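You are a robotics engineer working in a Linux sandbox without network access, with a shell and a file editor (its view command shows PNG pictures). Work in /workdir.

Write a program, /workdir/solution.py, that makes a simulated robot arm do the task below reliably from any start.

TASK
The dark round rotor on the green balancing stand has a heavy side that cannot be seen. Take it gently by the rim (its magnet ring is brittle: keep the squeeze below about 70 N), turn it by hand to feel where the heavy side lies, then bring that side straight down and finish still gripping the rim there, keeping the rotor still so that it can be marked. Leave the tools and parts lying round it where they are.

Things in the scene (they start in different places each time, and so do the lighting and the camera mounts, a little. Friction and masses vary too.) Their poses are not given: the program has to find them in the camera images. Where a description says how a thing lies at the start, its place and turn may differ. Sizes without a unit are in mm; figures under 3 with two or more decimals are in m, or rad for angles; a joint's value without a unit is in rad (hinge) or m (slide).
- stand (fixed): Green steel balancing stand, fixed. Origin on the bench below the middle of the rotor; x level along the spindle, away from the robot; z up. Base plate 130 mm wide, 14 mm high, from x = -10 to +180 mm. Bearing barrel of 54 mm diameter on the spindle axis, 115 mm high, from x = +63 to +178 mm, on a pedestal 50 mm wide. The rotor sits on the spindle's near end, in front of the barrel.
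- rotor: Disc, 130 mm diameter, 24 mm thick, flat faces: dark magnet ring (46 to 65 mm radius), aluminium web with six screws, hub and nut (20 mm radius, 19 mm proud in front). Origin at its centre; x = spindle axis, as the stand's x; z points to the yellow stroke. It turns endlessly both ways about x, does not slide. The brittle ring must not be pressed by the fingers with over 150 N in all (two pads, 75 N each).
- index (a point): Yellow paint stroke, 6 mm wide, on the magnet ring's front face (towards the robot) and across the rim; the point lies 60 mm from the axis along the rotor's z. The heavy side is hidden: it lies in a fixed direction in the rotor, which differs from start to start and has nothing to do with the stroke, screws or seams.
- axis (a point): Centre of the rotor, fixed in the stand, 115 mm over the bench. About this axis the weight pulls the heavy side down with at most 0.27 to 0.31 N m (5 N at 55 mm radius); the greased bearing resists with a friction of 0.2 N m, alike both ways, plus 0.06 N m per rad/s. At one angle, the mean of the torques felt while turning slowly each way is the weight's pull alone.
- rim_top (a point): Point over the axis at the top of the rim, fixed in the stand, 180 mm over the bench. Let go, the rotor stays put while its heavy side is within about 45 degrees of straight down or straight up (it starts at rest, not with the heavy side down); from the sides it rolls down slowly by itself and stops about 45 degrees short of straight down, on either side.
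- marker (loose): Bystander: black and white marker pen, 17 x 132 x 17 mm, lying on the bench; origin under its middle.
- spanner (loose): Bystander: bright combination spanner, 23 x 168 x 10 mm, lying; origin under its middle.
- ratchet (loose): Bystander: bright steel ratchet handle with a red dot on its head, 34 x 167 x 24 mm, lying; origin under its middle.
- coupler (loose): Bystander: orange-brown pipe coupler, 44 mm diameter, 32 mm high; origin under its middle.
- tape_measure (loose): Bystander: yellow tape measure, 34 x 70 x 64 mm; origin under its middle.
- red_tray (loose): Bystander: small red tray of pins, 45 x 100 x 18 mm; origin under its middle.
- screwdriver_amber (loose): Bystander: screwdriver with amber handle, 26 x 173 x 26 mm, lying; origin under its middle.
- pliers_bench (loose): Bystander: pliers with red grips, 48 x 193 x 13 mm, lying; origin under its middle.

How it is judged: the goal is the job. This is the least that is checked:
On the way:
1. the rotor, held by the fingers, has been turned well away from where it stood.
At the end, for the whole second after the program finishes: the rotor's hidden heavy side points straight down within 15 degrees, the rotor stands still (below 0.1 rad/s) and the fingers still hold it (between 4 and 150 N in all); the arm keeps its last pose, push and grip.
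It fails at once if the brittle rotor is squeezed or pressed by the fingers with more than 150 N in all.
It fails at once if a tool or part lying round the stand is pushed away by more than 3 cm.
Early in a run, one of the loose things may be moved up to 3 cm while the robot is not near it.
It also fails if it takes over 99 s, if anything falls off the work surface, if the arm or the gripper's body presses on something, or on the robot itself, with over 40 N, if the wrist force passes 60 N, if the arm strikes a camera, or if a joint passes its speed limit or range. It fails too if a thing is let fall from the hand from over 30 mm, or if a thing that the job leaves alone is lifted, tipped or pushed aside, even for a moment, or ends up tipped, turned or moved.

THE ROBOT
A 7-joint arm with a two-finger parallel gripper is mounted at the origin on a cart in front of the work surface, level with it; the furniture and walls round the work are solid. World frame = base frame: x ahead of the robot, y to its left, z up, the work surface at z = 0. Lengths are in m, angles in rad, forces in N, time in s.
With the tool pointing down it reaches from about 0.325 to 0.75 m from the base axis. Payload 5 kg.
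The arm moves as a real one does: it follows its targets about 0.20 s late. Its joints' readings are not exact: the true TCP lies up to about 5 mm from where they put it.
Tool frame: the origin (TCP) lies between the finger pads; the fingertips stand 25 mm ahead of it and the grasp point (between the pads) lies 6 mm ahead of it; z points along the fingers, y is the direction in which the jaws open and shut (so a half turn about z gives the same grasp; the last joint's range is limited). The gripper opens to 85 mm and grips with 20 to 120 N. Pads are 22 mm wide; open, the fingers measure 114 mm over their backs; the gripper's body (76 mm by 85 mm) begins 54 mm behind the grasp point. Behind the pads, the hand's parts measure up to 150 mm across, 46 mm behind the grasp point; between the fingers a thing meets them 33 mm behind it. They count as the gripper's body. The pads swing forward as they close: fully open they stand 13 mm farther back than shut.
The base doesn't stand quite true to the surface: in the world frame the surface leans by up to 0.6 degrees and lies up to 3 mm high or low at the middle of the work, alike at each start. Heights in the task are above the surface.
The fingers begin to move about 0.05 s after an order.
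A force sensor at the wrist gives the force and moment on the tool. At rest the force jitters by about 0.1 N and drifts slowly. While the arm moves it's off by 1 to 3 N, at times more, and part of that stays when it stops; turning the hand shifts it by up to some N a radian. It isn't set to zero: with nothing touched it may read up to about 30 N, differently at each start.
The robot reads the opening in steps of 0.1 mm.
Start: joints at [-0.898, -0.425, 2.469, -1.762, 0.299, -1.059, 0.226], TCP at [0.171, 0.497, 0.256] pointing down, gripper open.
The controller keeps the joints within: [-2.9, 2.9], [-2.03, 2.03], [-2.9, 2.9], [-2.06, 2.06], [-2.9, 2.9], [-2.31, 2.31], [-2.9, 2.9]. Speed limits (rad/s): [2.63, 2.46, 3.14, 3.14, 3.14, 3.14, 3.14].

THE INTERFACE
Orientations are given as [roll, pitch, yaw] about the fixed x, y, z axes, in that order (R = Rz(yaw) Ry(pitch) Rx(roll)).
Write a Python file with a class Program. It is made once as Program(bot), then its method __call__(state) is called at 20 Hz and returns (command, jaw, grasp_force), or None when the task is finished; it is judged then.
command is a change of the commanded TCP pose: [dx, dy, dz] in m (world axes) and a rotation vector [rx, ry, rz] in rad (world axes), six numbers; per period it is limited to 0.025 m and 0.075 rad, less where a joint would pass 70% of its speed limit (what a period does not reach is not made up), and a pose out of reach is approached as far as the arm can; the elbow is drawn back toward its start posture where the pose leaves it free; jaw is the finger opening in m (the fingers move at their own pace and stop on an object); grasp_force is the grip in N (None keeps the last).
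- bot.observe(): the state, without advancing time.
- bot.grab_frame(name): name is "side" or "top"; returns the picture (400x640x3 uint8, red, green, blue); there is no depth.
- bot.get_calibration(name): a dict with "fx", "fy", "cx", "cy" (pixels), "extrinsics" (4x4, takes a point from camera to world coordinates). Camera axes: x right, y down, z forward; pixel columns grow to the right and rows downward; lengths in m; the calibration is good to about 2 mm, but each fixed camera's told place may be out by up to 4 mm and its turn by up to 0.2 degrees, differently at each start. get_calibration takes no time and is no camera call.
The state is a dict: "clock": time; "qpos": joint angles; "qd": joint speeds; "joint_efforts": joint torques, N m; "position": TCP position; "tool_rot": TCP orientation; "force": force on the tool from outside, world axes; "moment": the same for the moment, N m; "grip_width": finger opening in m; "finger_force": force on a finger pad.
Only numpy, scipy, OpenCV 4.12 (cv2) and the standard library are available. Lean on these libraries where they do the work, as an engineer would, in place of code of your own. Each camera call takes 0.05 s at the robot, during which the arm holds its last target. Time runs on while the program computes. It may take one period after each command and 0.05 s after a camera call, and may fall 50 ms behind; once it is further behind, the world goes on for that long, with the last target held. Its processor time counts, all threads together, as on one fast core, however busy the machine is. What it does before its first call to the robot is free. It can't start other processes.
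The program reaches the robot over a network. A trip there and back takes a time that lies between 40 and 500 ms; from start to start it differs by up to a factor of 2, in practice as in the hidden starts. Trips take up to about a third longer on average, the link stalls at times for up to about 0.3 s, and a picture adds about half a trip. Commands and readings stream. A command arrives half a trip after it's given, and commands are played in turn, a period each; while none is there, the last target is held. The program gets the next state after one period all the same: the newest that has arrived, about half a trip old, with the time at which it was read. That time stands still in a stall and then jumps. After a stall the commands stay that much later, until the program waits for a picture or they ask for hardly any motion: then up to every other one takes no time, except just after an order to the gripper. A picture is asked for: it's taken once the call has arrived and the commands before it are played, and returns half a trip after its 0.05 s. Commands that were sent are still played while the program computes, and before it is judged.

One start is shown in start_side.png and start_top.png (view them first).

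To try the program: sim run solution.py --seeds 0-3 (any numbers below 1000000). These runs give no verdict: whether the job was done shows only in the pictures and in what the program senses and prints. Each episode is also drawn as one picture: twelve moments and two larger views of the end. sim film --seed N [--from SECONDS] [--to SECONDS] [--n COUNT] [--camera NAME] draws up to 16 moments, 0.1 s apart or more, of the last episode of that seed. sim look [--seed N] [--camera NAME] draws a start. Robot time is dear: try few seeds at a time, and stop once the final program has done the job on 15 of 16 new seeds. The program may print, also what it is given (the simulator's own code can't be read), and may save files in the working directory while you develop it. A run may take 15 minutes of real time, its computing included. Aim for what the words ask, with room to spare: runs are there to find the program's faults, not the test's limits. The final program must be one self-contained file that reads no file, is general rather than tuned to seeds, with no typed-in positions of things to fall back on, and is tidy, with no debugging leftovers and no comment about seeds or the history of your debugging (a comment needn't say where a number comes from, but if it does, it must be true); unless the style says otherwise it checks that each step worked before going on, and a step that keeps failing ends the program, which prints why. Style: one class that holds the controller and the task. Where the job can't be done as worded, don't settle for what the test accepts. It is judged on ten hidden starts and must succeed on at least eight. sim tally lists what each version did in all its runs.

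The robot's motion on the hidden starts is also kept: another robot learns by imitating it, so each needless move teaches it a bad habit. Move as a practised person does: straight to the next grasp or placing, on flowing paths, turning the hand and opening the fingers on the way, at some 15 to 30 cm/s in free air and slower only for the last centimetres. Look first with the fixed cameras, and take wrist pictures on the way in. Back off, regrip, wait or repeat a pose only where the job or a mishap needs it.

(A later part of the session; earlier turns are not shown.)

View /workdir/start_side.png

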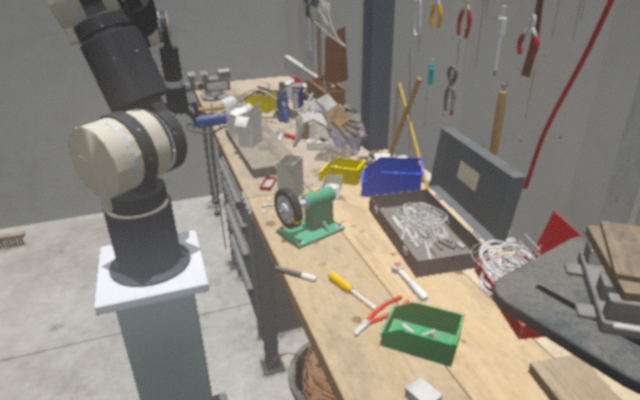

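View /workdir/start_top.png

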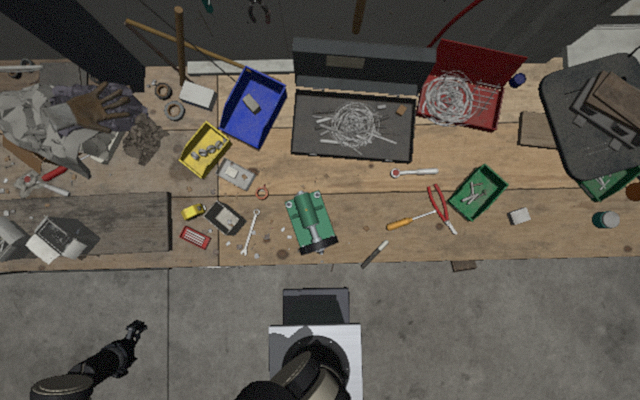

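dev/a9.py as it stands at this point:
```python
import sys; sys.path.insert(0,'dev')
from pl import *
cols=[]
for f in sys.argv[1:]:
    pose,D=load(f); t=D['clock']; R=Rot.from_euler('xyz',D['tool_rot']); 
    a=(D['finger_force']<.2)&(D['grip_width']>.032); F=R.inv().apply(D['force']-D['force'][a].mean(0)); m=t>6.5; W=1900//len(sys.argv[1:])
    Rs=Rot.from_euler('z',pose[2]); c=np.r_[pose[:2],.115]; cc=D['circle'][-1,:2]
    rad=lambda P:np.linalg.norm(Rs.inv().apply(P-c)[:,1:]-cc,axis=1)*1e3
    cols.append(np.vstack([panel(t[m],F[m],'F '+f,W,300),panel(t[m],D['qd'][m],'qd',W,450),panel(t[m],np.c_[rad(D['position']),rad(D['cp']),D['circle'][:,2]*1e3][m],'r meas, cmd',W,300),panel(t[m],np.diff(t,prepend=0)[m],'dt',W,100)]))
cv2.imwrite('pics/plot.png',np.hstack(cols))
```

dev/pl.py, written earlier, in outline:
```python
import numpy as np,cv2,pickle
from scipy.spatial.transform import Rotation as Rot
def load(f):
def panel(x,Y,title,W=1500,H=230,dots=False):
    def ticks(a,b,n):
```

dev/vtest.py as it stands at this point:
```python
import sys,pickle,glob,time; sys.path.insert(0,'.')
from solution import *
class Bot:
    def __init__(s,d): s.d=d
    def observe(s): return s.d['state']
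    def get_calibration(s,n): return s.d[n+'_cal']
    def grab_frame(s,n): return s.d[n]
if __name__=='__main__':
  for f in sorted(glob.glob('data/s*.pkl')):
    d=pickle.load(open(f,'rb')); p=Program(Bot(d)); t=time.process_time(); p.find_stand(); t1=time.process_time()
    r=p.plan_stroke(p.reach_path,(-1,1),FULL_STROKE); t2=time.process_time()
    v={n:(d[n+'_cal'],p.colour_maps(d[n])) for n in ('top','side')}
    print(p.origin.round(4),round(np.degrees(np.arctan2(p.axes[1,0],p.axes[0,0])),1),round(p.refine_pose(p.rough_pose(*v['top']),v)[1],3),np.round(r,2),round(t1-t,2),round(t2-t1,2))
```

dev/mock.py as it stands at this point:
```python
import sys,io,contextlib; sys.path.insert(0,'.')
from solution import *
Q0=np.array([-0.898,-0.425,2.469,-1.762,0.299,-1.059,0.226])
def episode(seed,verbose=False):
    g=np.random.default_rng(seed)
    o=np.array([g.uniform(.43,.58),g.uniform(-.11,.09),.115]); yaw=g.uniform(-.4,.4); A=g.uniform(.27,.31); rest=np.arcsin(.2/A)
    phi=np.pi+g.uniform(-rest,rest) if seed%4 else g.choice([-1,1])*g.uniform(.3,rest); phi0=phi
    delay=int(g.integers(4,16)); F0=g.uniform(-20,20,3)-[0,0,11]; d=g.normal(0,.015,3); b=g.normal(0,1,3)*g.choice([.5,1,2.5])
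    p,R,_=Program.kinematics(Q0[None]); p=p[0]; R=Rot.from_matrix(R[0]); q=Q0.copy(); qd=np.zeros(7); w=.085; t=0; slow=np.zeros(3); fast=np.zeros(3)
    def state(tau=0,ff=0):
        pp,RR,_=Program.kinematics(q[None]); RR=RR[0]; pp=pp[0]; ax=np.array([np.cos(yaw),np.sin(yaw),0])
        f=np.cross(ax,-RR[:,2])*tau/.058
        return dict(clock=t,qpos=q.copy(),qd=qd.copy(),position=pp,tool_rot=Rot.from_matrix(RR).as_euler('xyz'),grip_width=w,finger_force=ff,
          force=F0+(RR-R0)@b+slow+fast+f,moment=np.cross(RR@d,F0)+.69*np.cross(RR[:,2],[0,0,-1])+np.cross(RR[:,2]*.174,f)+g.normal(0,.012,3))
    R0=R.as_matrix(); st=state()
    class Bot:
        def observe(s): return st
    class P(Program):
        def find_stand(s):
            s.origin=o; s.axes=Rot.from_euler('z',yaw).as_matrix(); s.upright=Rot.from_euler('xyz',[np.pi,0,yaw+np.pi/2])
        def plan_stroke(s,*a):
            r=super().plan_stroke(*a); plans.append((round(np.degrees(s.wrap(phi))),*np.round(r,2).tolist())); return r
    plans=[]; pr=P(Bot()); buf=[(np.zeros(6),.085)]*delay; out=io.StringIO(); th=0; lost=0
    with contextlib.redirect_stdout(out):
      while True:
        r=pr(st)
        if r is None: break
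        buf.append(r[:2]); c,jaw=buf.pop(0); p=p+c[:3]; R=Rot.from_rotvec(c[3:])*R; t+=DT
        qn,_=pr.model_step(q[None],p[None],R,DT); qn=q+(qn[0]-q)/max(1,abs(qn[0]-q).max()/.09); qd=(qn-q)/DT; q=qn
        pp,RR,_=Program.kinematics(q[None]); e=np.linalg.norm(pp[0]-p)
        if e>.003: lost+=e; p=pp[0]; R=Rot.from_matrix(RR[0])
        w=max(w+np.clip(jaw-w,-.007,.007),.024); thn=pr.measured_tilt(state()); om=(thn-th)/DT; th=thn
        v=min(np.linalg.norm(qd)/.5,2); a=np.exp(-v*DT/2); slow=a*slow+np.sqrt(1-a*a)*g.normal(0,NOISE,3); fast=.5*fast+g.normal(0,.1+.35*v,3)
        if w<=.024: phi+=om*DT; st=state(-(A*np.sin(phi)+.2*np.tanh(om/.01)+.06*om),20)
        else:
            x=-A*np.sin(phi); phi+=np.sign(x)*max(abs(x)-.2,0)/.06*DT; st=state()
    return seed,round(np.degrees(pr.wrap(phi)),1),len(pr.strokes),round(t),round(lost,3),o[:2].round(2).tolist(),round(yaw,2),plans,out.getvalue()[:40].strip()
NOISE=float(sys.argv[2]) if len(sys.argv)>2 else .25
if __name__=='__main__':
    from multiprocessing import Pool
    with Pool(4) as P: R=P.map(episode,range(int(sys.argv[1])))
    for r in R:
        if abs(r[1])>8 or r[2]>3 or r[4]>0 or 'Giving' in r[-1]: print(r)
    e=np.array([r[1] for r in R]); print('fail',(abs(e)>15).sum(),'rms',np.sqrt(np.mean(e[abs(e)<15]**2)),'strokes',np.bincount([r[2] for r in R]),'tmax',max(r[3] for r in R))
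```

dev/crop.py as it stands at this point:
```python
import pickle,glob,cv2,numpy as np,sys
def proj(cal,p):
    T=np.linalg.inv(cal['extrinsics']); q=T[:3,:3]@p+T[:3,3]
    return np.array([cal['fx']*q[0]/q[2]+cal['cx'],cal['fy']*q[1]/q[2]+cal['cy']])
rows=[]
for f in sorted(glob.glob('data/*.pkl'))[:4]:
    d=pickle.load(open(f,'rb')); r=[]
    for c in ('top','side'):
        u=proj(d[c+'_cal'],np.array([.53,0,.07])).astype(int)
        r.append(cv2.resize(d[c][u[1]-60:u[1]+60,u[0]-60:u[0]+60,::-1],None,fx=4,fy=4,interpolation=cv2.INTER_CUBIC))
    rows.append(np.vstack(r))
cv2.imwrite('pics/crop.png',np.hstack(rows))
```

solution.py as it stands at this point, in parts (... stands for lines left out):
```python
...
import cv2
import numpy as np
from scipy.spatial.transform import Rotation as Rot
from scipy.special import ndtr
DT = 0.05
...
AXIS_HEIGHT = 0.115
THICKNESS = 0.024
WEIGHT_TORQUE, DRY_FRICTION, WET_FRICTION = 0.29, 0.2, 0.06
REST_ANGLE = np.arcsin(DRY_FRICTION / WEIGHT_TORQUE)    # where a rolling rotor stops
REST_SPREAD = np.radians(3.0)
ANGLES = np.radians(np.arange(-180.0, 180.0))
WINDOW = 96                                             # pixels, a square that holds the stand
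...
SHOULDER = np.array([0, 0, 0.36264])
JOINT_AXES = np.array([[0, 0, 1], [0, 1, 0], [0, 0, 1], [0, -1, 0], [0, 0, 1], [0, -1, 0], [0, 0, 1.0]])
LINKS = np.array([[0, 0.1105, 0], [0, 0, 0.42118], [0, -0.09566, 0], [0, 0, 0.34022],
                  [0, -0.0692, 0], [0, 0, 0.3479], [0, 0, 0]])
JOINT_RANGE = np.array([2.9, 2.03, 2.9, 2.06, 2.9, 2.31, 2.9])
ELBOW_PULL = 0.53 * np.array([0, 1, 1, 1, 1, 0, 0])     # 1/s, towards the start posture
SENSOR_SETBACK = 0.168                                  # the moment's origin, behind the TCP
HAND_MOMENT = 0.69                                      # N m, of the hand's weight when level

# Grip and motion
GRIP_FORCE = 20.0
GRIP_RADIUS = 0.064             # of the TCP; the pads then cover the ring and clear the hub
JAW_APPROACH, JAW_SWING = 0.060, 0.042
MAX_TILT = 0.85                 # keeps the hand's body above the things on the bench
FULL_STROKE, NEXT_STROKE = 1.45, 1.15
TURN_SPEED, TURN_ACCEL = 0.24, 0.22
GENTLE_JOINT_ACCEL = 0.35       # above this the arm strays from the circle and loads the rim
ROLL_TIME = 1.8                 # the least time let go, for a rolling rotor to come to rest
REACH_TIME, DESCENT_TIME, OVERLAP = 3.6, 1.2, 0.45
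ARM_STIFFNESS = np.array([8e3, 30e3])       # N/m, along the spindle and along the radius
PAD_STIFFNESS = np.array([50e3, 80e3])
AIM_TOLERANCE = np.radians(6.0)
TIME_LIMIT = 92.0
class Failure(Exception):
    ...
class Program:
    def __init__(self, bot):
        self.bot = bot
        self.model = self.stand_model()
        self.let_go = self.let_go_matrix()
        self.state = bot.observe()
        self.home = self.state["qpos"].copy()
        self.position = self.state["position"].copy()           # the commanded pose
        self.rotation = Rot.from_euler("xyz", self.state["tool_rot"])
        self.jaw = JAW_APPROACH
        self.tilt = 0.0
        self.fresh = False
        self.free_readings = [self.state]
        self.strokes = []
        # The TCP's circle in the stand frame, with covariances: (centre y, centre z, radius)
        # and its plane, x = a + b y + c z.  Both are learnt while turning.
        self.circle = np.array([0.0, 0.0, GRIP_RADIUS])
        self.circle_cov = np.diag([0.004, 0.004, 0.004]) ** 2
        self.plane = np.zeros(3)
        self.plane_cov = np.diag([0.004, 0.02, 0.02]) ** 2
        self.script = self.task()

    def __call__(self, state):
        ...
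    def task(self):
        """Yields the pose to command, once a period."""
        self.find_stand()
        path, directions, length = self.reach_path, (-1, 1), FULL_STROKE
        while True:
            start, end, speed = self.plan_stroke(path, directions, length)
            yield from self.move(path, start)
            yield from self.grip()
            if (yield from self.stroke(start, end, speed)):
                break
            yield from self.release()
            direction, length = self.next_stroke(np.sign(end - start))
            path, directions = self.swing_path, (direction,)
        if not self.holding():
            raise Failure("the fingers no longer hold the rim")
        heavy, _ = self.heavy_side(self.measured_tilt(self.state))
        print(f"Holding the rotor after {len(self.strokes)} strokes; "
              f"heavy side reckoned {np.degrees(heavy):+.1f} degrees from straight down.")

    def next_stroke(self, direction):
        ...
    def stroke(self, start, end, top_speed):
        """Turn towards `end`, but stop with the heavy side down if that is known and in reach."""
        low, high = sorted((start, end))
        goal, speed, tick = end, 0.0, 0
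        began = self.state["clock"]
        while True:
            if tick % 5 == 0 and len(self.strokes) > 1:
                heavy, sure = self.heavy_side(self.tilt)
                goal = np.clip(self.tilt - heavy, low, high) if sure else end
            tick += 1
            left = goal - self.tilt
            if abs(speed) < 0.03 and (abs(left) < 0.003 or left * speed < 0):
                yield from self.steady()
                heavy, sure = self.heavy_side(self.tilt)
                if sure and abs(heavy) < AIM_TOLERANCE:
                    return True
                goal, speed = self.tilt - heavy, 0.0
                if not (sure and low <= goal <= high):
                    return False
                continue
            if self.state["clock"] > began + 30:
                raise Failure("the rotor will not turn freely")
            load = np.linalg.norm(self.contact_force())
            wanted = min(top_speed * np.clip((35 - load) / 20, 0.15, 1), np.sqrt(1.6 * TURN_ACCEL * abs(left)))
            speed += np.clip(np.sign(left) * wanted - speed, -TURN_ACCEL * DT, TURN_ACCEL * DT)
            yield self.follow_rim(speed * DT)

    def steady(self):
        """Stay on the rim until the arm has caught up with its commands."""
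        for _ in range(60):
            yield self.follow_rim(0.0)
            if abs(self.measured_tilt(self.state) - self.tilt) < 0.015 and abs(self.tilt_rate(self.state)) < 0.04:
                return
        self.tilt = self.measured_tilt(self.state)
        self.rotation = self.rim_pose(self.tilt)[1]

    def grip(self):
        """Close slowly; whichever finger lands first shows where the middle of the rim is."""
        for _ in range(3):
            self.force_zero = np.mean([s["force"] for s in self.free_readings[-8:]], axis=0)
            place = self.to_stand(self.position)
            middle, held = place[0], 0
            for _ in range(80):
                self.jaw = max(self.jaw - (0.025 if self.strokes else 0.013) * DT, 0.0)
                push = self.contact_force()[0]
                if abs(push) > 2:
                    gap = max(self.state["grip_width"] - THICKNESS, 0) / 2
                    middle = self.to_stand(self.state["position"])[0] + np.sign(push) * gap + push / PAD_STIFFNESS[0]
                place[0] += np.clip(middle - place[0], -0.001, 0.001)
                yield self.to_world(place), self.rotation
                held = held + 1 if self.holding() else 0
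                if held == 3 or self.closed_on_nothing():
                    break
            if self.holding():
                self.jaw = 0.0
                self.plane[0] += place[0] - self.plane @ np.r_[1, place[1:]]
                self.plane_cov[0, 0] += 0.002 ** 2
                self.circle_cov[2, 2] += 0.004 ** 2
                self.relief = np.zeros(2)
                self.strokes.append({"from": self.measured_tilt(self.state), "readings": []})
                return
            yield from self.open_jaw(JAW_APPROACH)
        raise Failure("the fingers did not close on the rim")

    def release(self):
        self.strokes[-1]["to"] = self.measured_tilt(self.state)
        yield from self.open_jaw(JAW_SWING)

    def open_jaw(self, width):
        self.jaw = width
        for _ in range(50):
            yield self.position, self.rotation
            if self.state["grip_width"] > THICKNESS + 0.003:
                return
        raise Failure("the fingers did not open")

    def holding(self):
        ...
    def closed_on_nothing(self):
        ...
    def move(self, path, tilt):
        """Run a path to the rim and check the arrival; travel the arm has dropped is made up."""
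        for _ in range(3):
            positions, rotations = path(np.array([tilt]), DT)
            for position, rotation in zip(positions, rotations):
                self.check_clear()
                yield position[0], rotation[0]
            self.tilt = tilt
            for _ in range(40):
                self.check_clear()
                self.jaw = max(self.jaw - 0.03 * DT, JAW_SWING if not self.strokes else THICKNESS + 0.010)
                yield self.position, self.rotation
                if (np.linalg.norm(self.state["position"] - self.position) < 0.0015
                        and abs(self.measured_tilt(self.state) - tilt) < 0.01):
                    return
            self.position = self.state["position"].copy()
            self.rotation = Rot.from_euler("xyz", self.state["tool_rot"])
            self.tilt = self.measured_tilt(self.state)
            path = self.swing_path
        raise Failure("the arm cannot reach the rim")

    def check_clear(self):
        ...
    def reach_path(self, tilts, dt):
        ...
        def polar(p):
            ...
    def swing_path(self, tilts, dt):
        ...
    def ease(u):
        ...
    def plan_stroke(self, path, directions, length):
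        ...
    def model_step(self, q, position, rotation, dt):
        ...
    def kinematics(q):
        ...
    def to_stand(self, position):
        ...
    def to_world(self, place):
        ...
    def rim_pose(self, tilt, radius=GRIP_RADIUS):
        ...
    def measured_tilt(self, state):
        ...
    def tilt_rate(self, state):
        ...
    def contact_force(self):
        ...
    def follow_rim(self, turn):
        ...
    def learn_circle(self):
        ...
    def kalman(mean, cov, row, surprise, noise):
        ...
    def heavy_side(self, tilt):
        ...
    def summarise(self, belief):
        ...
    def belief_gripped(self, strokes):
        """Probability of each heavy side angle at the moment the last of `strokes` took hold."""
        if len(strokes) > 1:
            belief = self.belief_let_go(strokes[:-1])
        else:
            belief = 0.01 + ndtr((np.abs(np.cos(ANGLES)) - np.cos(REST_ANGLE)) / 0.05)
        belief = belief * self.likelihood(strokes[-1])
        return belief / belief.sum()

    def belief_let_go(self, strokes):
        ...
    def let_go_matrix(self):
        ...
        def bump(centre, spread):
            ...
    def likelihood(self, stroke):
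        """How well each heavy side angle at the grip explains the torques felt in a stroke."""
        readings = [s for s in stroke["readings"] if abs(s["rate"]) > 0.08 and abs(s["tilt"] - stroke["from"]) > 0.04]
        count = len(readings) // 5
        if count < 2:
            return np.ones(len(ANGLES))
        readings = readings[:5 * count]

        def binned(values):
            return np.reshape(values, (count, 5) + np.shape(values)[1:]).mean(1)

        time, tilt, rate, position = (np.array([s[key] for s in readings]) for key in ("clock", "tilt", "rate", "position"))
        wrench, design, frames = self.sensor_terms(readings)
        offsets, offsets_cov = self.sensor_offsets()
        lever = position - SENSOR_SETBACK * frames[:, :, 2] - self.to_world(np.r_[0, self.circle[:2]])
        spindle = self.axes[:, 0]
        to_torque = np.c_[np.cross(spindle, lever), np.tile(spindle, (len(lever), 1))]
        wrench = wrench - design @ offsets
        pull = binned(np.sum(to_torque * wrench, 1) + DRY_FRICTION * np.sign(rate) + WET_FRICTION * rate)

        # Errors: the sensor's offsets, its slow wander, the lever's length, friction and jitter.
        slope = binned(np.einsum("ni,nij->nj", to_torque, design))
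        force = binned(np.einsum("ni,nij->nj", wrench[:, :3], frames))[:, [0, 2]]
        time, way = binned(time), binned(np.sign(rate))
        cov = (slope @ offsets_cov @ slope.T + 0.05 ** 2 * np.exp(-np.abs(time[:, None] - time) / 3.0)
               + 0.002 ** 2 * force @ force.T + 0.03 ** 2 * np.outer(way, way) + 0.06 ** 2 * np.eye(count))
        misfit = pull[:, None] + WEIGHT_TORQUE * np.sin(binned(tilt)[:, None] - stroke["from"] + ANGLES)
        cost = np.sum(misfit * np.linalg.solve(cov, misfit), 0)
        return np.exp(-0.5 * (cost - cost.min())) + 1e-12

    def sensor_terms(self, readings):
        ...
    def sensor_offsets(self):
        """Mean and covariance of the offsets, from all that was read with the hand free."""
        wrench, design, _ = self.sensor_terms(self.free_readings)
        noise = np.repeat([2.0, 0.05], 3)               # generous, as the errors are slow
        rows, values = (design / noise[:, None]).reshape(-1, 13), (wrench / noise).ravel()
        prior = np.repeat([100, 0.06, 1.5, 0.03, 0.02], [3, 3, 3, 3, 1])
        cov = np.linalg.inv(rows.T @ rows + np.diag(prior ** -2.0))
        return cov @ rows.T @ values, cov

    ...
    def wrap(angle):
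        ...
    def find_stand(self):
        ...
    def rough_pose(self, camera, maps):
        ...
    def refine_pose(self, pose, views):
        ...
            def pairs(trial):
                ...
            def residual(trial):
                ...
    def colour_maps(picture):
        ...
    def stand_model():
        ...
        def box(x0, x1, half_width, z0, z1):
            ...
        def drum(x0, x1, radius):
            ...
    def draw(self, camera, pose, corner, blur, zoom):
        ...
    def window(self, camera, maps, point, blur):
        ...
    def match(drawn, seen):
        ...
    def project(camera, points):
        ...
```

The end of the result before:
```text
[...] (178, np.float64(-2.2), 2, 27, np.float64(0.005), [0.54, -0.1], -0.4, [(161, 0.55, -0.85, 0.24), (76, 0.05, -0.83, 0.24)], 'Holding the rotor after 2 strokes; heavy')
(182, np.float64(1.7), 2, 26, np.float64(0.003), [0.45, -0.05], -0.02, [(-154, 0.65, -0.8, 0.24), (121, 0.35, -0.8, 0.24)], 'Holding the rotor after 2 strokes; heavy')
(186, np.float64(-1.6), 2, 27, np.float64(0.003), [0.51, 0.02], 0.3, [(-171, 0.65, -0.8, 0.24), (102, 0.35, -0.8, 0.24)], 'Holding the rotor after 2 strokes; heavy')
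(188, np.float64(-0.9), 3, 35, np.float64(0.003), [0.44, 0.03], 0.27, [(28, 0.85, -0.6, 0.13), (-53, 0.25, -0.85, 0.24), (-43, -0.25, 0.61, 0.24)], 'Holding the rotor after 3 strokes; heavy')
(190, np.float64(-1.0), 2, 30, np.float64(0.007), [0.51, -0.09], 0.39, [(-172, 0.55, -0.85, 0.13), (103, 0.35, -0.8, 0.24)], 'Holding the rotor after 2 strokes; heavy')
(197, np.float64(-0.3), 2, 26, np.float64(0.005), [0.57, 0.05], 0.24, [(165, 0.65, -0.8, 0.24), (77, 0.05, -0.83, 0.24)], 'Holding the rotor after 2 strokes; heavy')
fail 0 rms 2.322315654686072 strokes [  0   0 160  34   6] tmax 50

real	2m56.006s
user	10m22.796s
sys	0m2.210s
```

```bash
cd /workdir; python3 - <<'E'
s=open('solution.py').read()
def rep(a,b):
    global s
    assert s.count(a)==1,a
    s=s.replace(a,b)
rep('''            belief = 0.01 + ndtr((np.abs(np.cos(ANGLES)) - np.cos(REST_ANGLE)) / 0.05)
''','''            # It starts at rest and not hanging down, so most likely near the top.
            at_rest = ndtr((np.abs(np.cos(ANGLES)) - np.cos(REST_ANGLE)) / 0.05)
            belief = 0.002 + at_rest * np.where(np.cos(ANGLES) < 0, 1, 0.05)
''')
rep('''        noise = np.repeat([2.0, 0.05], 3)               # generous, as the errors are slow
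        rows, values = (design / noise[:, None]).reshape(-1, 13), (wrench / noise).ravel()
''','''        # The errors are slow, so all the readings of one second count as one.
        _, second, counts = np.unique([int(s["clock"]) for s in self.free_readings],
                                      return_inverse=True, return_counts=True)
        noise = np.outer(np.sqrt(counts[second]), np.repeat([0.45, 0.012], 3))
        rows, values = (design / noise[..., None]).reshape(-1, 13), (wrench / noise).ravel()
''')
rep('''            if self.state["grip_width"] > THICKNESS + 0.003:
''','''            if self.state["grip_width"] > width - 0.002:
''')
open('solution.py','w').write(s)
s=open('dev/mock.py').read()
s=s.replace("e>.003","e>.008").replace("if seed%4 else","if seed%10 else")
open('dev/mock.py','w').write(s)
E
cat > dev/truth.py <<'E'

_Logged=Program
class Program(_Logged):
    def task(s):
        s.pics={}
        s.pics['S']={n:s.bot.grab_frame(n) for n in ('top','side')}
        yield from super().task()
        s.t_end=s.state['clock']; rates=[]; F=[]
        for i in range(45):
            yield s.position,s.rotation
            J=s.kinematics(s.state['qpos'][None])[2][0]; v=(J[:3]@s.state['qd'])@s.axes; th=s.tilt
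            rates.append(-(v[1]*np.cos(th)+v[2]*np.sin(th))/.058); F.append(np.linalg.norm(s.contact_force()))
        print('hold: max rate %.3f force %.0f finger %.0f'%(np.abs(rates).max(),max(F),s.state['finger_force']))
        s.heavy_side=lambda t:(0,False)
        s.turned=[k.get('to',s.tilt)-k['from'] for k in s.strokes]
        yield from s.release(); yield from s.shoot('A')
        a,b,w=s.plan_stroke(s.swing_path,(-1,),1.1)
        yield from s.move(s.swing_path,a); yield from s.grip(); yield from s.stroke(a,b,w); yield from s.release()
        yield from s.shoot('B',False)
        _pk.dump(dict(pics=s.pics,cal={n:s.bot.get_calibration(n) for n in ('top','side')},origin=s.origin,axes=s.axes,turned=s.turned,last=b-a),open(s._f.name[:-3]+'truth','wb'))
    def shoot(s,k,back=True):
        p0=s.position; p1=s.rim_pose(s.tilt,.15)[0]
        for i in range(1,51): yield p0+(p1-p0)*s.ease(i/30),s.rotation
        s.pics[k]={n:s.bot.grab_frame(n) for n in ('top','side')}
        if back:
            for i in range(1,31): yield p1+(p0-p1)*s.ease(i/30),s.rotation
E
cat > dev/truth_eval.py <<'E'
import sys,glob,pickle; sys.path.insert(0,'.')
from solution import *
from scipy.ndimage import map_coordinates,gaussian_filter1d
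rows=[]
for f in sorted(glob.glob('data/*.truth')):
    d=pickle.load(open(f,'rb')); a=np.radians(np.arange(360.)); out={}; row=[]
    for k,P in d['pics'].items():
        out[k]=[]
        for n,im in P.items():
            cal=d['cal'][n]; im=im.astype(np.float32); yel=np.clip((np.minimum(im[...,0],im[...,1])-im[...,2])/(im.max(2)+20)-.33,0,1)
            cam=(cal['extrinsics'][:3,3]-d['origin'])@d['axes']; sc=np.zeros(360)
            for x,r,face in [(-.008,.064,0),(0,.064,0),(.008,.064,0),(-.012,.052,1),(-.012,.06,1)]:
                p=np.c_[np.full(360,x),-r*np.sin(a),r*np.cos(a)]; nrm=np.tile([-1,0,0],(360,1)) if face else p*[0,1,1]/r
                vis=np.clip(((cam-p)*nrm).sum(1)/np.linalg.norm(cam)-.15,0,1)>0
                uv=Program.project(cal,d['origin']+p@d['axes'].T); sc+=vis*map_coordinates(yel,uv.T[::-1],order=1)
            sc=gaussian_filter1d(sc,2,mode='wrap'); i=sc.argmax(); o=np.arange(-10,11); w=sc[(i+o)%360]
            if sc.max()>.03: out[k].append((n,round(float(i+w@o/w.sum()),1),round(float(sc.max()),2)))
            u=Program.project(cal,d['origin']).astype(int); row.append(cv2.resize(P[n][u[1]-32:u[1]+32,u[0]-32:u[0]+32,::-1],None,fx=4,fy=4,interpolation=cv2.INTER_CUBIC))
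    rows.append(np.hstack(row)); print(f,np.degrees(d['turned']).round(),round(np.degrees(d['last'])),out)
cv2.imwrite('pics/crop.png',np.vstack(rows))
E
cat solution.py dev/logger.py dev/truth.py > dev/truthrun.py; sim run dev/truthrun.py --seeds 6-9; python3 dev/truth_eval.py
```

View /workdir/pics/crop.png

```text
seed 6: ran (47.68 s, 0.06 s of it while the program computed)
  peaks (forces smoothed over 0.04 s; joint_speed as a share of its limit): {'wrist_N': 39.86, 'joint_speed': 0.39}
  printed:
    t=0.0 stand [0.539 0.001 0.115] -6 | want [-1  1] 1.45 plan 0.65..-0.80 w 0.24
    t=15.8 grip -145 sd 11 -> rel 132 -> rest 44 False | want [-1.] 1.15 plan 0.35..-0.80 w 0.24
    Holding the rotor after 2 strokes; heavy side reckoned -0.4 degrees from straight down.
    hold: max rate 0.021 force 14 finger 24
    t=33.6 grip 44 sd 3 -> rel -0 -> rest -1 True | want [-1] 1.10 plan 0.25..-0.85 w 0.24
      circle [ 0.5 -1.2 64.5] axial -3.2
      feel alone at grip -140 sd 13 turned -83
      feel alone at grip 41 sd 10 turned -44
      feel alone at grip -1 sd 13 turned -63
seed 7: ran (44.64 s, 0.05 s of it while the program computed)
  peaks (forces smoothed over 0.04 s; joint_speed as a share of its limit): {'wrist_N': 29.23, 'joint_speed': 0.39}
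  printed:
    t=0.0 stand [ 0.478 -0.013  0.115] -13 | want [-1  1] 1.45 plan 0.65..-0.80 w 0.24
    t=15.7 grip 158 sd 13 -> rel 75 -> rest 44 True | want [-1.] 0.88 plan 0.05..-0.83 w 0.24
    Holding the rotor after 2 strokes; heavy side reckoned +0.3 degrees from straight down.
    hold: max rate 0.041 force 17 finger 21
    t=30.8 grip 44 sd 3 -> rel 0 -> rest -0 True | want [-1] 1.10 plan 0.25..-0.85 w 0.24
      circle [-1.1 -1.4 64.4] axial -1.2
      feel alone at grip 159 sd 15 turned -83
      feel alone at grip 48 sd 14 turned -44
      feel alone at grip 5 sd 14 turned -63
seed 8: ran (44.69 s, 0.07 s of it while the program computed)
  peaks (forces smoothed over 0.04 s; joint_speed as a share of its limit): {'wrist_N': 29.0, 'joint_speed': 0.37}
  printed:
    t=0.0 stand [0.518 0.085 0.115] 13 | want [-1  1] 1.45 plan 0.65..-0.80 w 0.24
    t=15.7 grip -160 sd 15 -> rel 117 -> rest 44 True | want [-1.] 0.88 plan 0.05..-0.83 w 0.24
    Holding the rotor after 2 strokes; heavy side reckoned +0.3 degrees from straight down.
    hold: max rate 0.044 force 24 finger 21
    t=30.8 grip 44 sd 3 -> rel 0 -> rest -0 True | want [-1] 1.10 plan 0.25..-0.85 w 0.24
      circle [ 2.9 -1.1 64.6] axial -0.4
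      feel alone at grip -157 sd 14 turned -83
      feel alone at grip 44 sd 14 turned -44
      feel alone at grip -1 sd 14 turned -63
seed 9: ran (43.57 s, 0.08 s of it while the program computed)
  peaks (forces smoothed over 0.04 s; joint_speed as a share of its limit): {'wrist_N': 27.78, 'joint_speed': 0.46}
  printed:
    t=0.0 stand [ 0.454 -0.004  0.115] 11 | want [-1  1] 1.45 plan 0.85..-0.60 w 0.24
    t=15.3 grip 168 sd 14 -> rel 85 -> rest 44 True | want [-1.] 0.88 plan 0.05..-0.83 w 0.24
    Holding the rotor after 2 strokes; heavy side reckoned +0.1 degrees from straight down.
    hold: max rate 0.026 force 10 finger 21
    t=29.8 grip 44 sd 3 -> rel 0 -> rest 1 True | want [-1] 1.10 plan 0.25..-0.85 w 0.24
      circle [-2.3 -1.6 64.3] axial -3.7
      feel alone at grip 169 sd 14 turned -83
      feel alone at grip 43 sd 15 turned -43
      feel alone at grip -8 sd 16 turned -63
seed 6 drawn, picture: /workdir/pics/film_29_6.png
seed 7 drawn, picture: /workdir/pics/film_29_7.png
seed 8 drawn, picture: /workdir/pics/film_29_8.png
seed 9 drawn, picture: /workdir/pics/film_29_9.png
4 run
data/r_454_-4.truth [-83. -43.] -63 {'S': [], 'A': [('side', 101.1, 0.57)], 'B': [('top', 68.7, 0.24), ('side', 63.2, 1.54)]}
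data/r_478_-13.truth [-83. -44.] -63 {'S': [('top', 299.5, 0.29)], 'A': [], 'B': [('side', 88.0, 0.97)]}
data/r_518_85.truth [-83. -43.] -63 {'S': [], 'A': [('top', 318.2, 0.51), ('side', 328.3, 0.07)], 'B': [('top', 287.8, 0.03)]}
data/r_539_1.truth [-83. -44.] -63 {'S': [('side', 346.2, 0.04)], 'A': [('top', 47.9, 0.26), ('side', 45.0, 1.43)], 'B': [('top', 7.1, 0.36), ('side', 2.5, 1.36)]}
```

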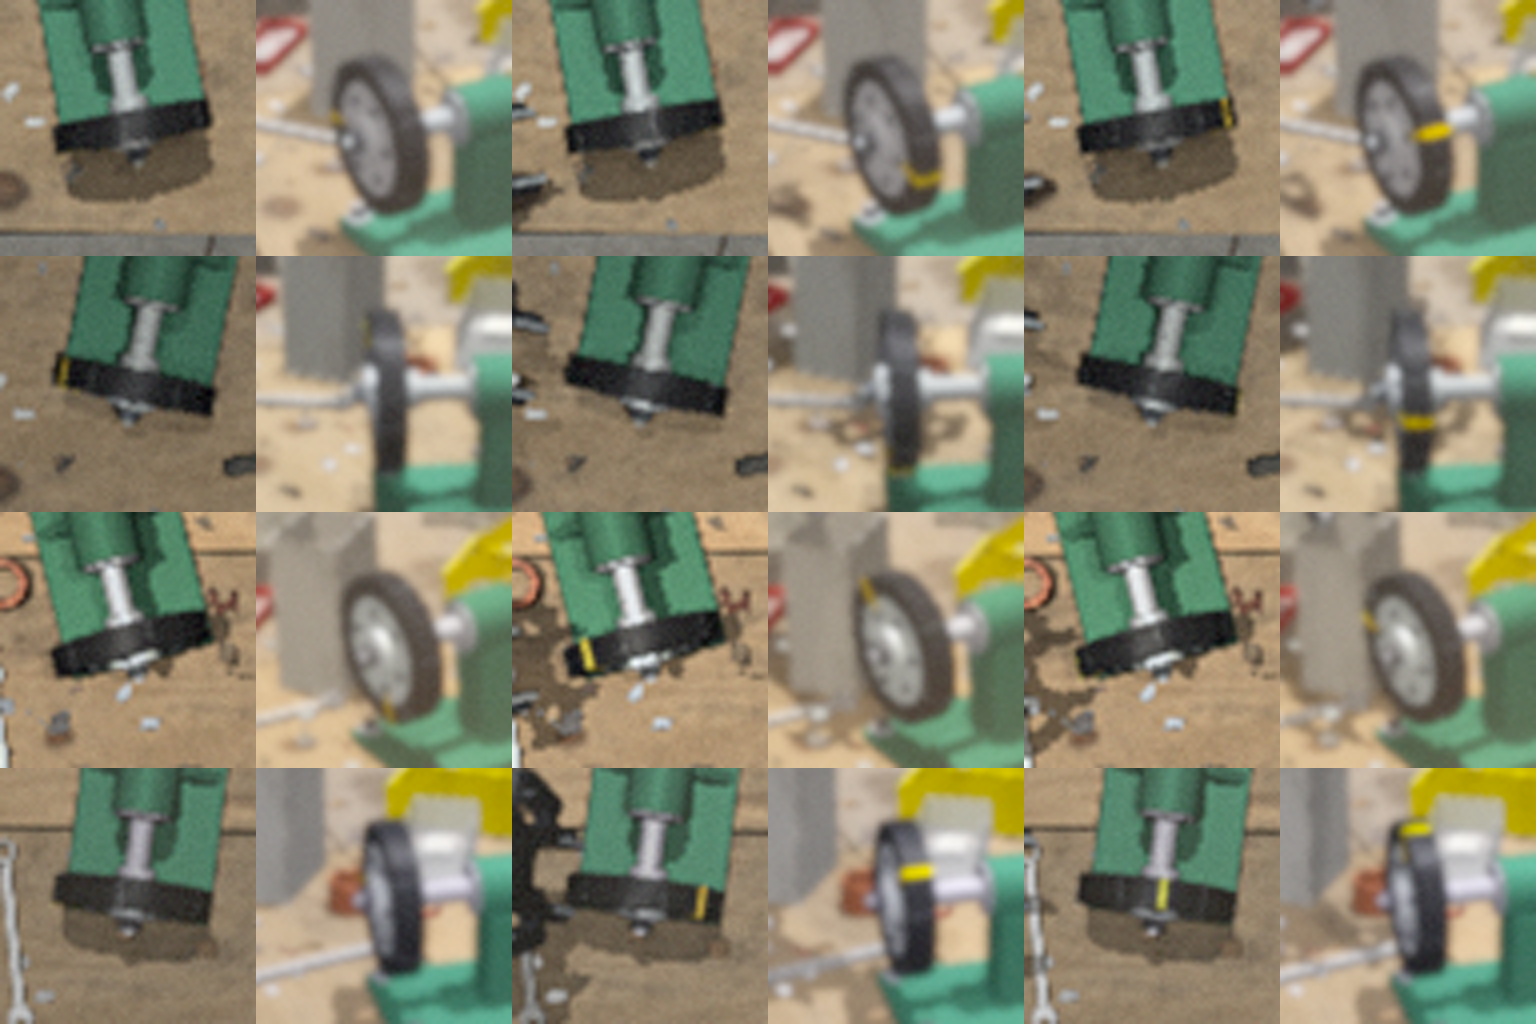

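```bash
cd /workdir; python3 dev/a9.py data/r_539_1.log data/r_454_-4.log; cat > dev/a11.py <<'E'
import sys,glob; sys.path.insert(0,'dev')
from pl import *
for f in sorted(glob.glob('data/r_*.log')):
    pose,D=load(f); t=D['clock']; a=(D['finger_force']<.2)&(D['grip_width']>.032); F=np.linalg.norm(D['force']-D['force'][a].mean(0),axis=1)
    i=np.argmax(D['finger_force']>.5); j=np.argmax(D['n']>0)
    k=np.argmax(D['jaw']<.059); lag=t[np.argmax(D['grip_width']<.05)]-t[np.argmax(D['jaw']<.05)]
    print(f,'contact w %.1f lag %.2f close peak %.0f turn peak %.0f at %.1f (grip t %.1f) axial %.1f ffmax %.0f'%(D['grip_width'][i]*1e3,lag,F[i:j+10].max(),F[j+10:].max(),t[j+10+F[j+10:].argmax()],t[j],D['plane'][j+1]@[1e3,0,64],D['finger_force'].max()))
E
python3 dev/a11.py
cat > dev/v2.py <<'E'
import sys; sys.path.insert(0,'dev'); sys.path.insert(0,'.')
from vtest import *
from scipy.ndimage import map_coordinates
for f in sorted(glob.glob('data/s*.pkl')):
    d=pickle.load(open(f,'rb')); p=Program(Bot(d)); p.find_stand(); im=d['top'].astype(float).max(2); xs=np.arange(-.03,.03,.0005); out=[]
    prof=np.median([map_coordinates(im,p.project(d['top_cal'],p.to_world(np.c_[xs,0*xs+y,0*xs+np.sqrt(.065**2-y*y)])).T[::-1],order=1) for y in np.r_[-.055:-.025:.003,.025:.055:.003]],0)
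    lo=prof[50:70].mean(); a=xs[:60][np.where(prof[:60]>(prof[10:25].mean()+lo)/2)[0][-1]]; b=xs[60:][np.argmax(prof[60:]>(prof[95:110].mean()+lo)/2)]
    print(p.origin.round(3),round(a*1e3,1),round(b*1e3,1),round((a+b)*500,1))
E
python3 dev/v2.py
```

View /workdir/pics/plot.png

```text
data/r_437_-6.log contact w 28.0 lag 0.21 close peak 26 turn peak 43 at 9.7 (grip t 7.3) axial -2.2 ffmax 30
data/r_441_-104.log contact w 28.8 lag 0.32 close peak 36 turn peak 30 at 8.8 (grip t 7.4) axial -2.3 ffmax 25
data/r_454_-4.log contact w 28.6 lag 0.20 close peak 32 turn peak 18 at 10.1 (grip t 7.6) axial -2.3 ffmax 24
data/r_478_-13.log contact w 27.3 lag 0.32 close peak 31 turn peak 28 at 11.8 (grip t 7.6) axial -1.8 ffmax 26
data/r_518_-33.log contact w 28.7 lag 0.16 close peak 21 turn peak 29 at 19.4 (grip t 7.3) axial -2.2 ffmax 26
data/r_518_85.log contact w 25.1 lag 0.34 close peak 22 turn peak 29 at 15.4 (grip t 7.6) axial -0.6 ffmax 24
data/r_534_80.log contact w 26.5 lag 0.19 close peak 29 turn peak 27 at 19.6 (grip t 7.4) axial -1.3 ffmax 24
data/r_539_1.log contact w 30.8 lag 0.42 close peak 36 turn peak 26 at 21.4 (grip t 7.8) axial -3.3 ffmax 24
[ 0.518 -0.033  0.115] -13.5 13.0 -0.2
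[0.534 0.08  0.115] -18.5 12.5 -3.0
[ 0.437 -0.006  0.115] -8.5 18.0 4.8
[ 0.441 -0.104  0.115] -10.0 14.0 2.0
[0.51  0.068 0.115] -13.0 15.5 1.3
[0.539 0.002 0.115] -17.5 12.5 -2.5
[0.572 0.074 0.115] -19.0 13.5 -2.7
[ 0.478 -0.013  0.115] -9.5 15.5 3.0
[0.518 0.085 0.115] -18.0 13.0 -2.5
[ 0.466 -0.053  0.115] -12.0 13.0 0.5
[ 0.454 -0.004  0.115] -9.0 16.0 3.5
[ 0.493 -0.06   0.115] -16.5 12.0 -2.2
[0.47  0.01  0.115] -10.0 15.0 2.5
[ 0.563 -0.054  0.115] -18.0 14.0 -2.0
[0.568 0.059 0.115] -15.0 14.5 -0.2
[0.551 0.051 0.115] -16.5 13.0 -1.7
```

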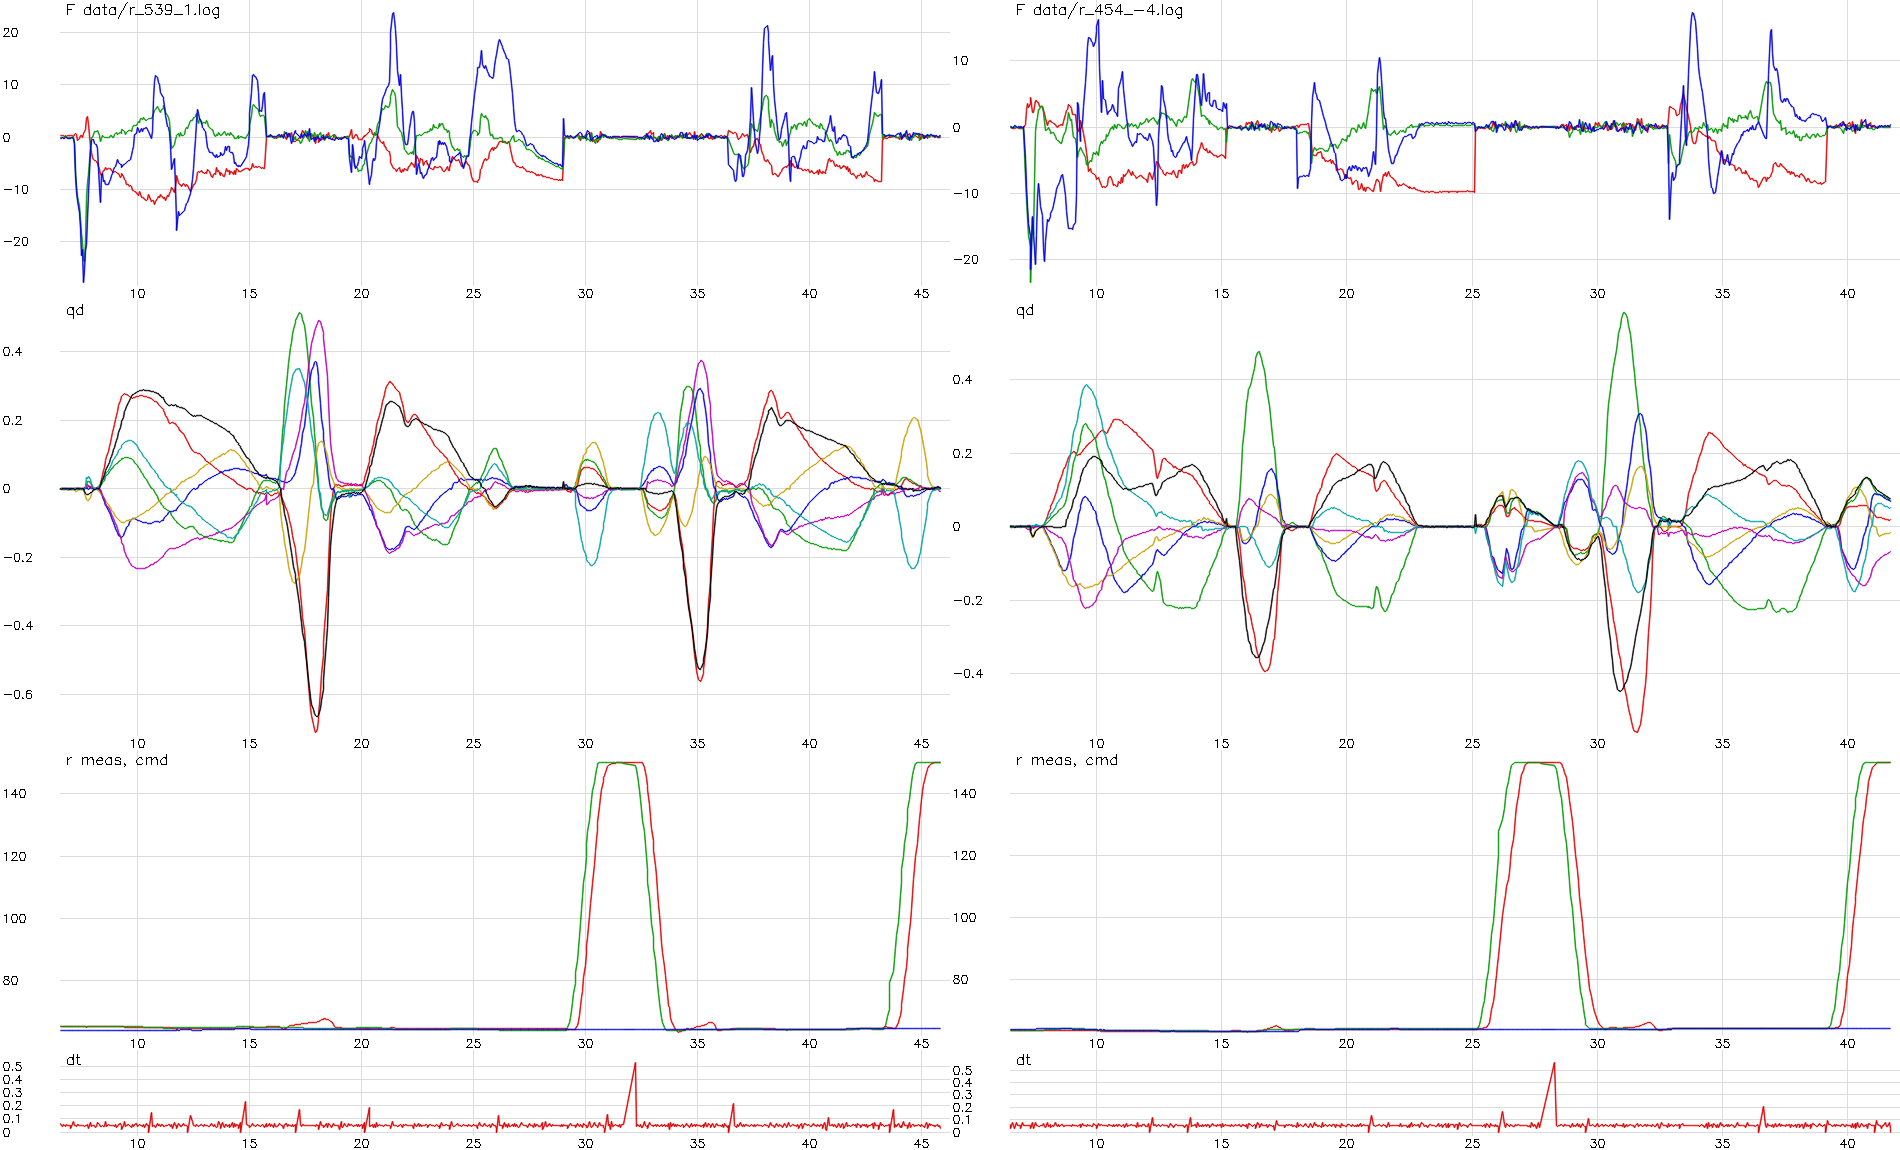

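```bash
cd /workdir; python3 - <<'E'
s=open('solution.py').read()
def rep(a,b):
    global s
    assert s.count(a)==1,a
    s=s.replace(a,b)
rep("JAW_APPROACH, JAW_SWING = 0.060, 0.042\n","RIM_OFFSET = -0.002             # along the spindle: where the hand meets the rim, less where it is seen\nJAW_APPROACH, JAW_SWING, JAW_NEAR = 0.068, 0.042, 0.035\n")
rep("FULL_STROKE, NEXT_STROKE = 1.45, 1.15","FULL_STROKE, NEXT_STROKE = 1.6, 1.15")
rep("self.plane = np.zeros(3)","self.plane = np.array([RIM_OFFSET, 0.0, 0.0])")
rep('''                self.jaw = max(self.jaw - 0.03 * DT, JAW_SWING if not self.strokes else THICKNESS + 0.010)
                yield self.position, self.rotation
                if (np.linalg.norm(self.state["position"] - self.position) < 0.0015
                        and abs(self.measured_tilt(self.state) - tilt) < 0.01):
''','''                error = (self.state["position"] - self.position) @ self.axes
                if abs(error[0]) < 0.002:
                    self.jaw = max(self.jaw - 0.05 * DT, JAW_NEAR)
                yield self.position, self.rotation
                if np.linalg.norm(error) < 0.0015 and abs(self.measured_tilt(self.state) - tilt) < 0.01:
''')
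rep('''                self.jaw = max(self.jaw - (0.025 if self.strokes else 0.013) * DT, 0.0)
''','''                closing = 0.05 if self.jaw > JAW_NEAR else 0.02 if self.strokes else 0.009
                self.jaw = max(self.jaw - closing * DT, 0.0)
''')
rep('''                yield from self.steady()
                heavy, sure = self.heavy_side(self.tilt)
                if sure and abs(heavy) < AIM_TOLERANCE:
                    return True
                goal, speed = self.tilt - heavy, 0.0
                if not (sure and low <= goal <= high):
                    return False
                continue
''','''                heavy, sure = self.heavy_side(self.tilt)
                if not (sure and low - AIM_TOLERANCE < self.tilt - heavy < high + AIM_TOLERANCE):
                    return False
                yield from self.steady()
                heavy, sure = self.heavy_side(self.tilt)
                if sure and abs(heavy) < AIM_TOLERANCE:
                    return True
                goal, speed = np.clip(self.tilt - heavy, low, high), 0.0
                continue
''')
rep('''            if self.state["clock"] > began + 30:
                raise Failure("the rotor will not turn freely")
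''','')
rep('''            tick += 1
''','''            tick += 1
            if self.state["clock"] > began + 30:
                raise Failure("the rotor will not turn freely")
''')
rep('''        self.strokes[-1]["to"] = self.measured_tilt(self.state)
        yield from self.open_jaw(JAW_SWING)
''','''        yield from self.open_jaw(JAW_SWING)
        self.strokes[-1]["to"] = self.measured_tilt(self.state)
''')
rep('''        for _ in range(60):
            yield self.follow_rim(0.0)
            if abs(self.measured_tilt(self.state) - self.tilt) < 0.015 and abs(self.tilt_rate(self.state)) < 0.04:
                return
''','''        calm = 0
        for _ in range(60):
            yield self.follow_rim(0.0)
            arrived = abs(self.measured_tilt(self.state) - self.tilt) < 0.015
            calm = calm + self.fresh if arrived and abs(self.tilt_rate(self.state)) < 0.03 else 0
            if calm == 4:
                return
''')
rep("np.repeat([0.45, 0.012], 3)","np.repeat([0.35, 0.012], 3)")
rep("0.05 ** 2 * np.exp(","0.04 ** 2 * np.exp(")
rep("0.03 ** 2 * np.outer(way","0.025 ** 2 * np.outer(way")
rep('''        heavy, _ = self.heavy_side(self.measured_tilt(self.state))
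        print(f"Holding the rotor after {len(self.strokes)} strokes; "
              f"heavy side reckoned {np.degrees(heavy):+.1f} degrees from straight down.")
''','''        tilt, last = self.measured_tilt(self.state), self.strokes[-1]
        felt = self.wrap(ANGLES[np.argmax(self.likelihood(last))] + tilt - last["from"])
        print(f"Holding the rotor after {len(self.strokes)} strokes. Heavy side from straight down: "
              f"{np.degrees(self.heavy_side(tilt)[0]):+.1f} degrees ({np.degrees(felt):+.0f} by the last stroke's feel alone).")
''')
rep("        self.strokes = []\n","        self.strokes = []\n        self.force_zero = np.zeros(3)\n        self.relief = np.zeros(2)                               # give along the spindle and the radius\n        self.origin = self.axes = self.upright = None           # the stand's frame; the hand at no tilt\n")
open('solution.py','w').write(s)
E
cat > dev/hold.py <<'E'

_Logged=Program
class Program(_Logged):
    def task(s):
        yield from super().task()
        rates=[]; F=[]
        for i in range(35):
            yield s.position,s.rotation
            J=s.kinematics(s.state['qpos'][None])[2][0]; v=(J[:3]@s.state['qd'])@s.axes; th=s.tilt
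            rates.append(-(v[1]*np.cos(th)+v[2]*np.sin(th))/.058); F.append(np.linalg.norm(s.contact_force()))
        print('hold: max rate %.3f force %.0f finger %.0f qd %.2f'%(np.abs(rates).max(),max(F),s.state['finger_force'],abs(s.state['qd']).max()))
E
mkdir -p old; mv data/r_* old/; cat solution.py dev/logger.py dev/hold.py > dev/logged.py; sim run dev/logged.py --seeds 10-13; python3 dev/a11.py
```

```text
seed 10: ran (23.84 s, 0.07 s of it while the program computed)
  peaks (forces smoothed over 0.04 s; joint_speed as a share of its limit): {'wrist_N': 30.25, 'joint_speed': 0.41}
  printed:
    t=0.0 stand [ 0.466 -0.053  0.115] 21 | want [-1  1] 1.60 plan 0.65..-0.11 w 0.24
    t=11.7 grip 151 sd 14 -> rel 107 -> rest 44 True | want [-1.] 0.88 plan 0.75..-0.13 w 0.22
    Holding the rotor after 2 strokes. Heavy side from straight down: -0.0 degrees (+1 by the last stroke's feel alone).
    hold: max rate 0.024 force 7 finger 25 qd 0.00
      circle [ 0.5 -0.2 64.1] axial -3.2
      feel alone at grip 154 sd 50 turned -44
      feel alone at grip 45 sd 13 turned -44
seed 11: ran (28.1 s, 0.08 s of it while the program computed)
  peaks (forces smoothed over 0.04 s; joint_speed as a share of its limit): {'wrist_N': 29.36, 'joint_speed': 0.46}
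  printed:
    t=0.0 stand [ 0.493 -0.06   0.115] -21 | want [-1  1] 1.60 plan 0.75..-0.85 w 0.21
    t=16.1 grip 165 sd 13 -> rel 73 -> rest 44 True | want [-1.] 0.88 plan 0.05..-0.83 w 0.24
    Holding the rotor after 2 strokes. Heavy side from straight down: +0.0 degrees (-1 by the last stroke's feel alone).
    hold: max rate 0.027 force 12 finger 21 qd 0.01
      circle [ 2.  -0.3 64.3] axial 2.7
      feel alone at grip 167 sd 14 turned -92
      feel alone at grip 44 sd 17 turned -44
seed 12: ran (26.77 s, 0.08 s of it while the program computed)
  peaks (forces smoothed over 0.04 s; joint_speed as a share of its limit): {'wrist_N': 26.58, 'joint_speed': 0.43}
  printed:
    t=0.0 stand [0.47  0.01  0.115] -15 | want [-1  1] 1.60 plan 0.75..-0.85 w 0.24
    t=15.3 grip 168 sd 13 -> rel 77 -> rest 44 True | want [-1.] 0.88 plan 0.05..-0.83 w 0.24
    Holding the rotor after 2 strokes. Heavy side from straight down: -0.1 degrees (-10 by the last stroke's feel alone).
    hold: max rate 0.023 force 15 finger 21 qd 0.01
      circle [-2.8 -1.5 63.9] axial 1.7
      feel alone at grip 167 sd 13 turned -92
      feel alone at grip 33 sd 12 turned -43
seed 13: ran (26.52 s, 0.07 s of it while the program computed)
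  peaks (forces smoothed over 0.04 s; joint_speed as a share of its limit): {'wrist_N': 19.73, 'joint_speed': 0.39}
  printed:
    t=0.0 stand [0.568 0.059 0.115] -12 | want [-1  1] 1.60 plan 0.75..-0.85 w 0.24
    t=14.9 grip 147 sd 10 -> rel 55 -> rest 44 True | want [-1.] 0.88 plan 0.05..-0.83 w 0.24
    Holding the rotor after 2 strokes. Heavy side from straight down: -0.1 degrees (-5 by the last stroke's feel alone).
    hold: max rate 0.024 force 15 finger 20 qd 0.00
      circle [-0.9 -1.6 64.1] axial -1.8
      feel alone at grip 142 sd 14 turned -92
      feel alone at grip 38 sd 13 turned -43
seed 10 drawn, picture: /workdir/pics/film_33_10.png
seed 11 drawn, picture: /workdir/pics/film_33_11.png
seed 12 drawn, picture: /workdir/pics/film_33_12.png
seed 13 drawn, picture: /workdir/pics/film_33_13.png
4 run
data/r_466_-53.log contact w 29.1 lag 0.51 close peak 31 turn peak 21 at 18.1 (grip t 6.9) axial -3.9 ffmax 26
data/r_470_10.log contact w 31.1 lag 0.29 close peak 25 turn peak 26 at 9.0 (grip t 6.8) axial 1.6 ffmax 27
data/r_493_-60.log contact w 32.2 lag 0.44 close peak 30 turn peak 19 at 24.4 (grip t 7.0) axial 2.4 ffmax 24
data/r_568_59.log contact w 24.6 lag 0.20 close peak 19 turn peak 20 at 9.7 (grip t 6.8) axial -2.1 ffmax 24
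```

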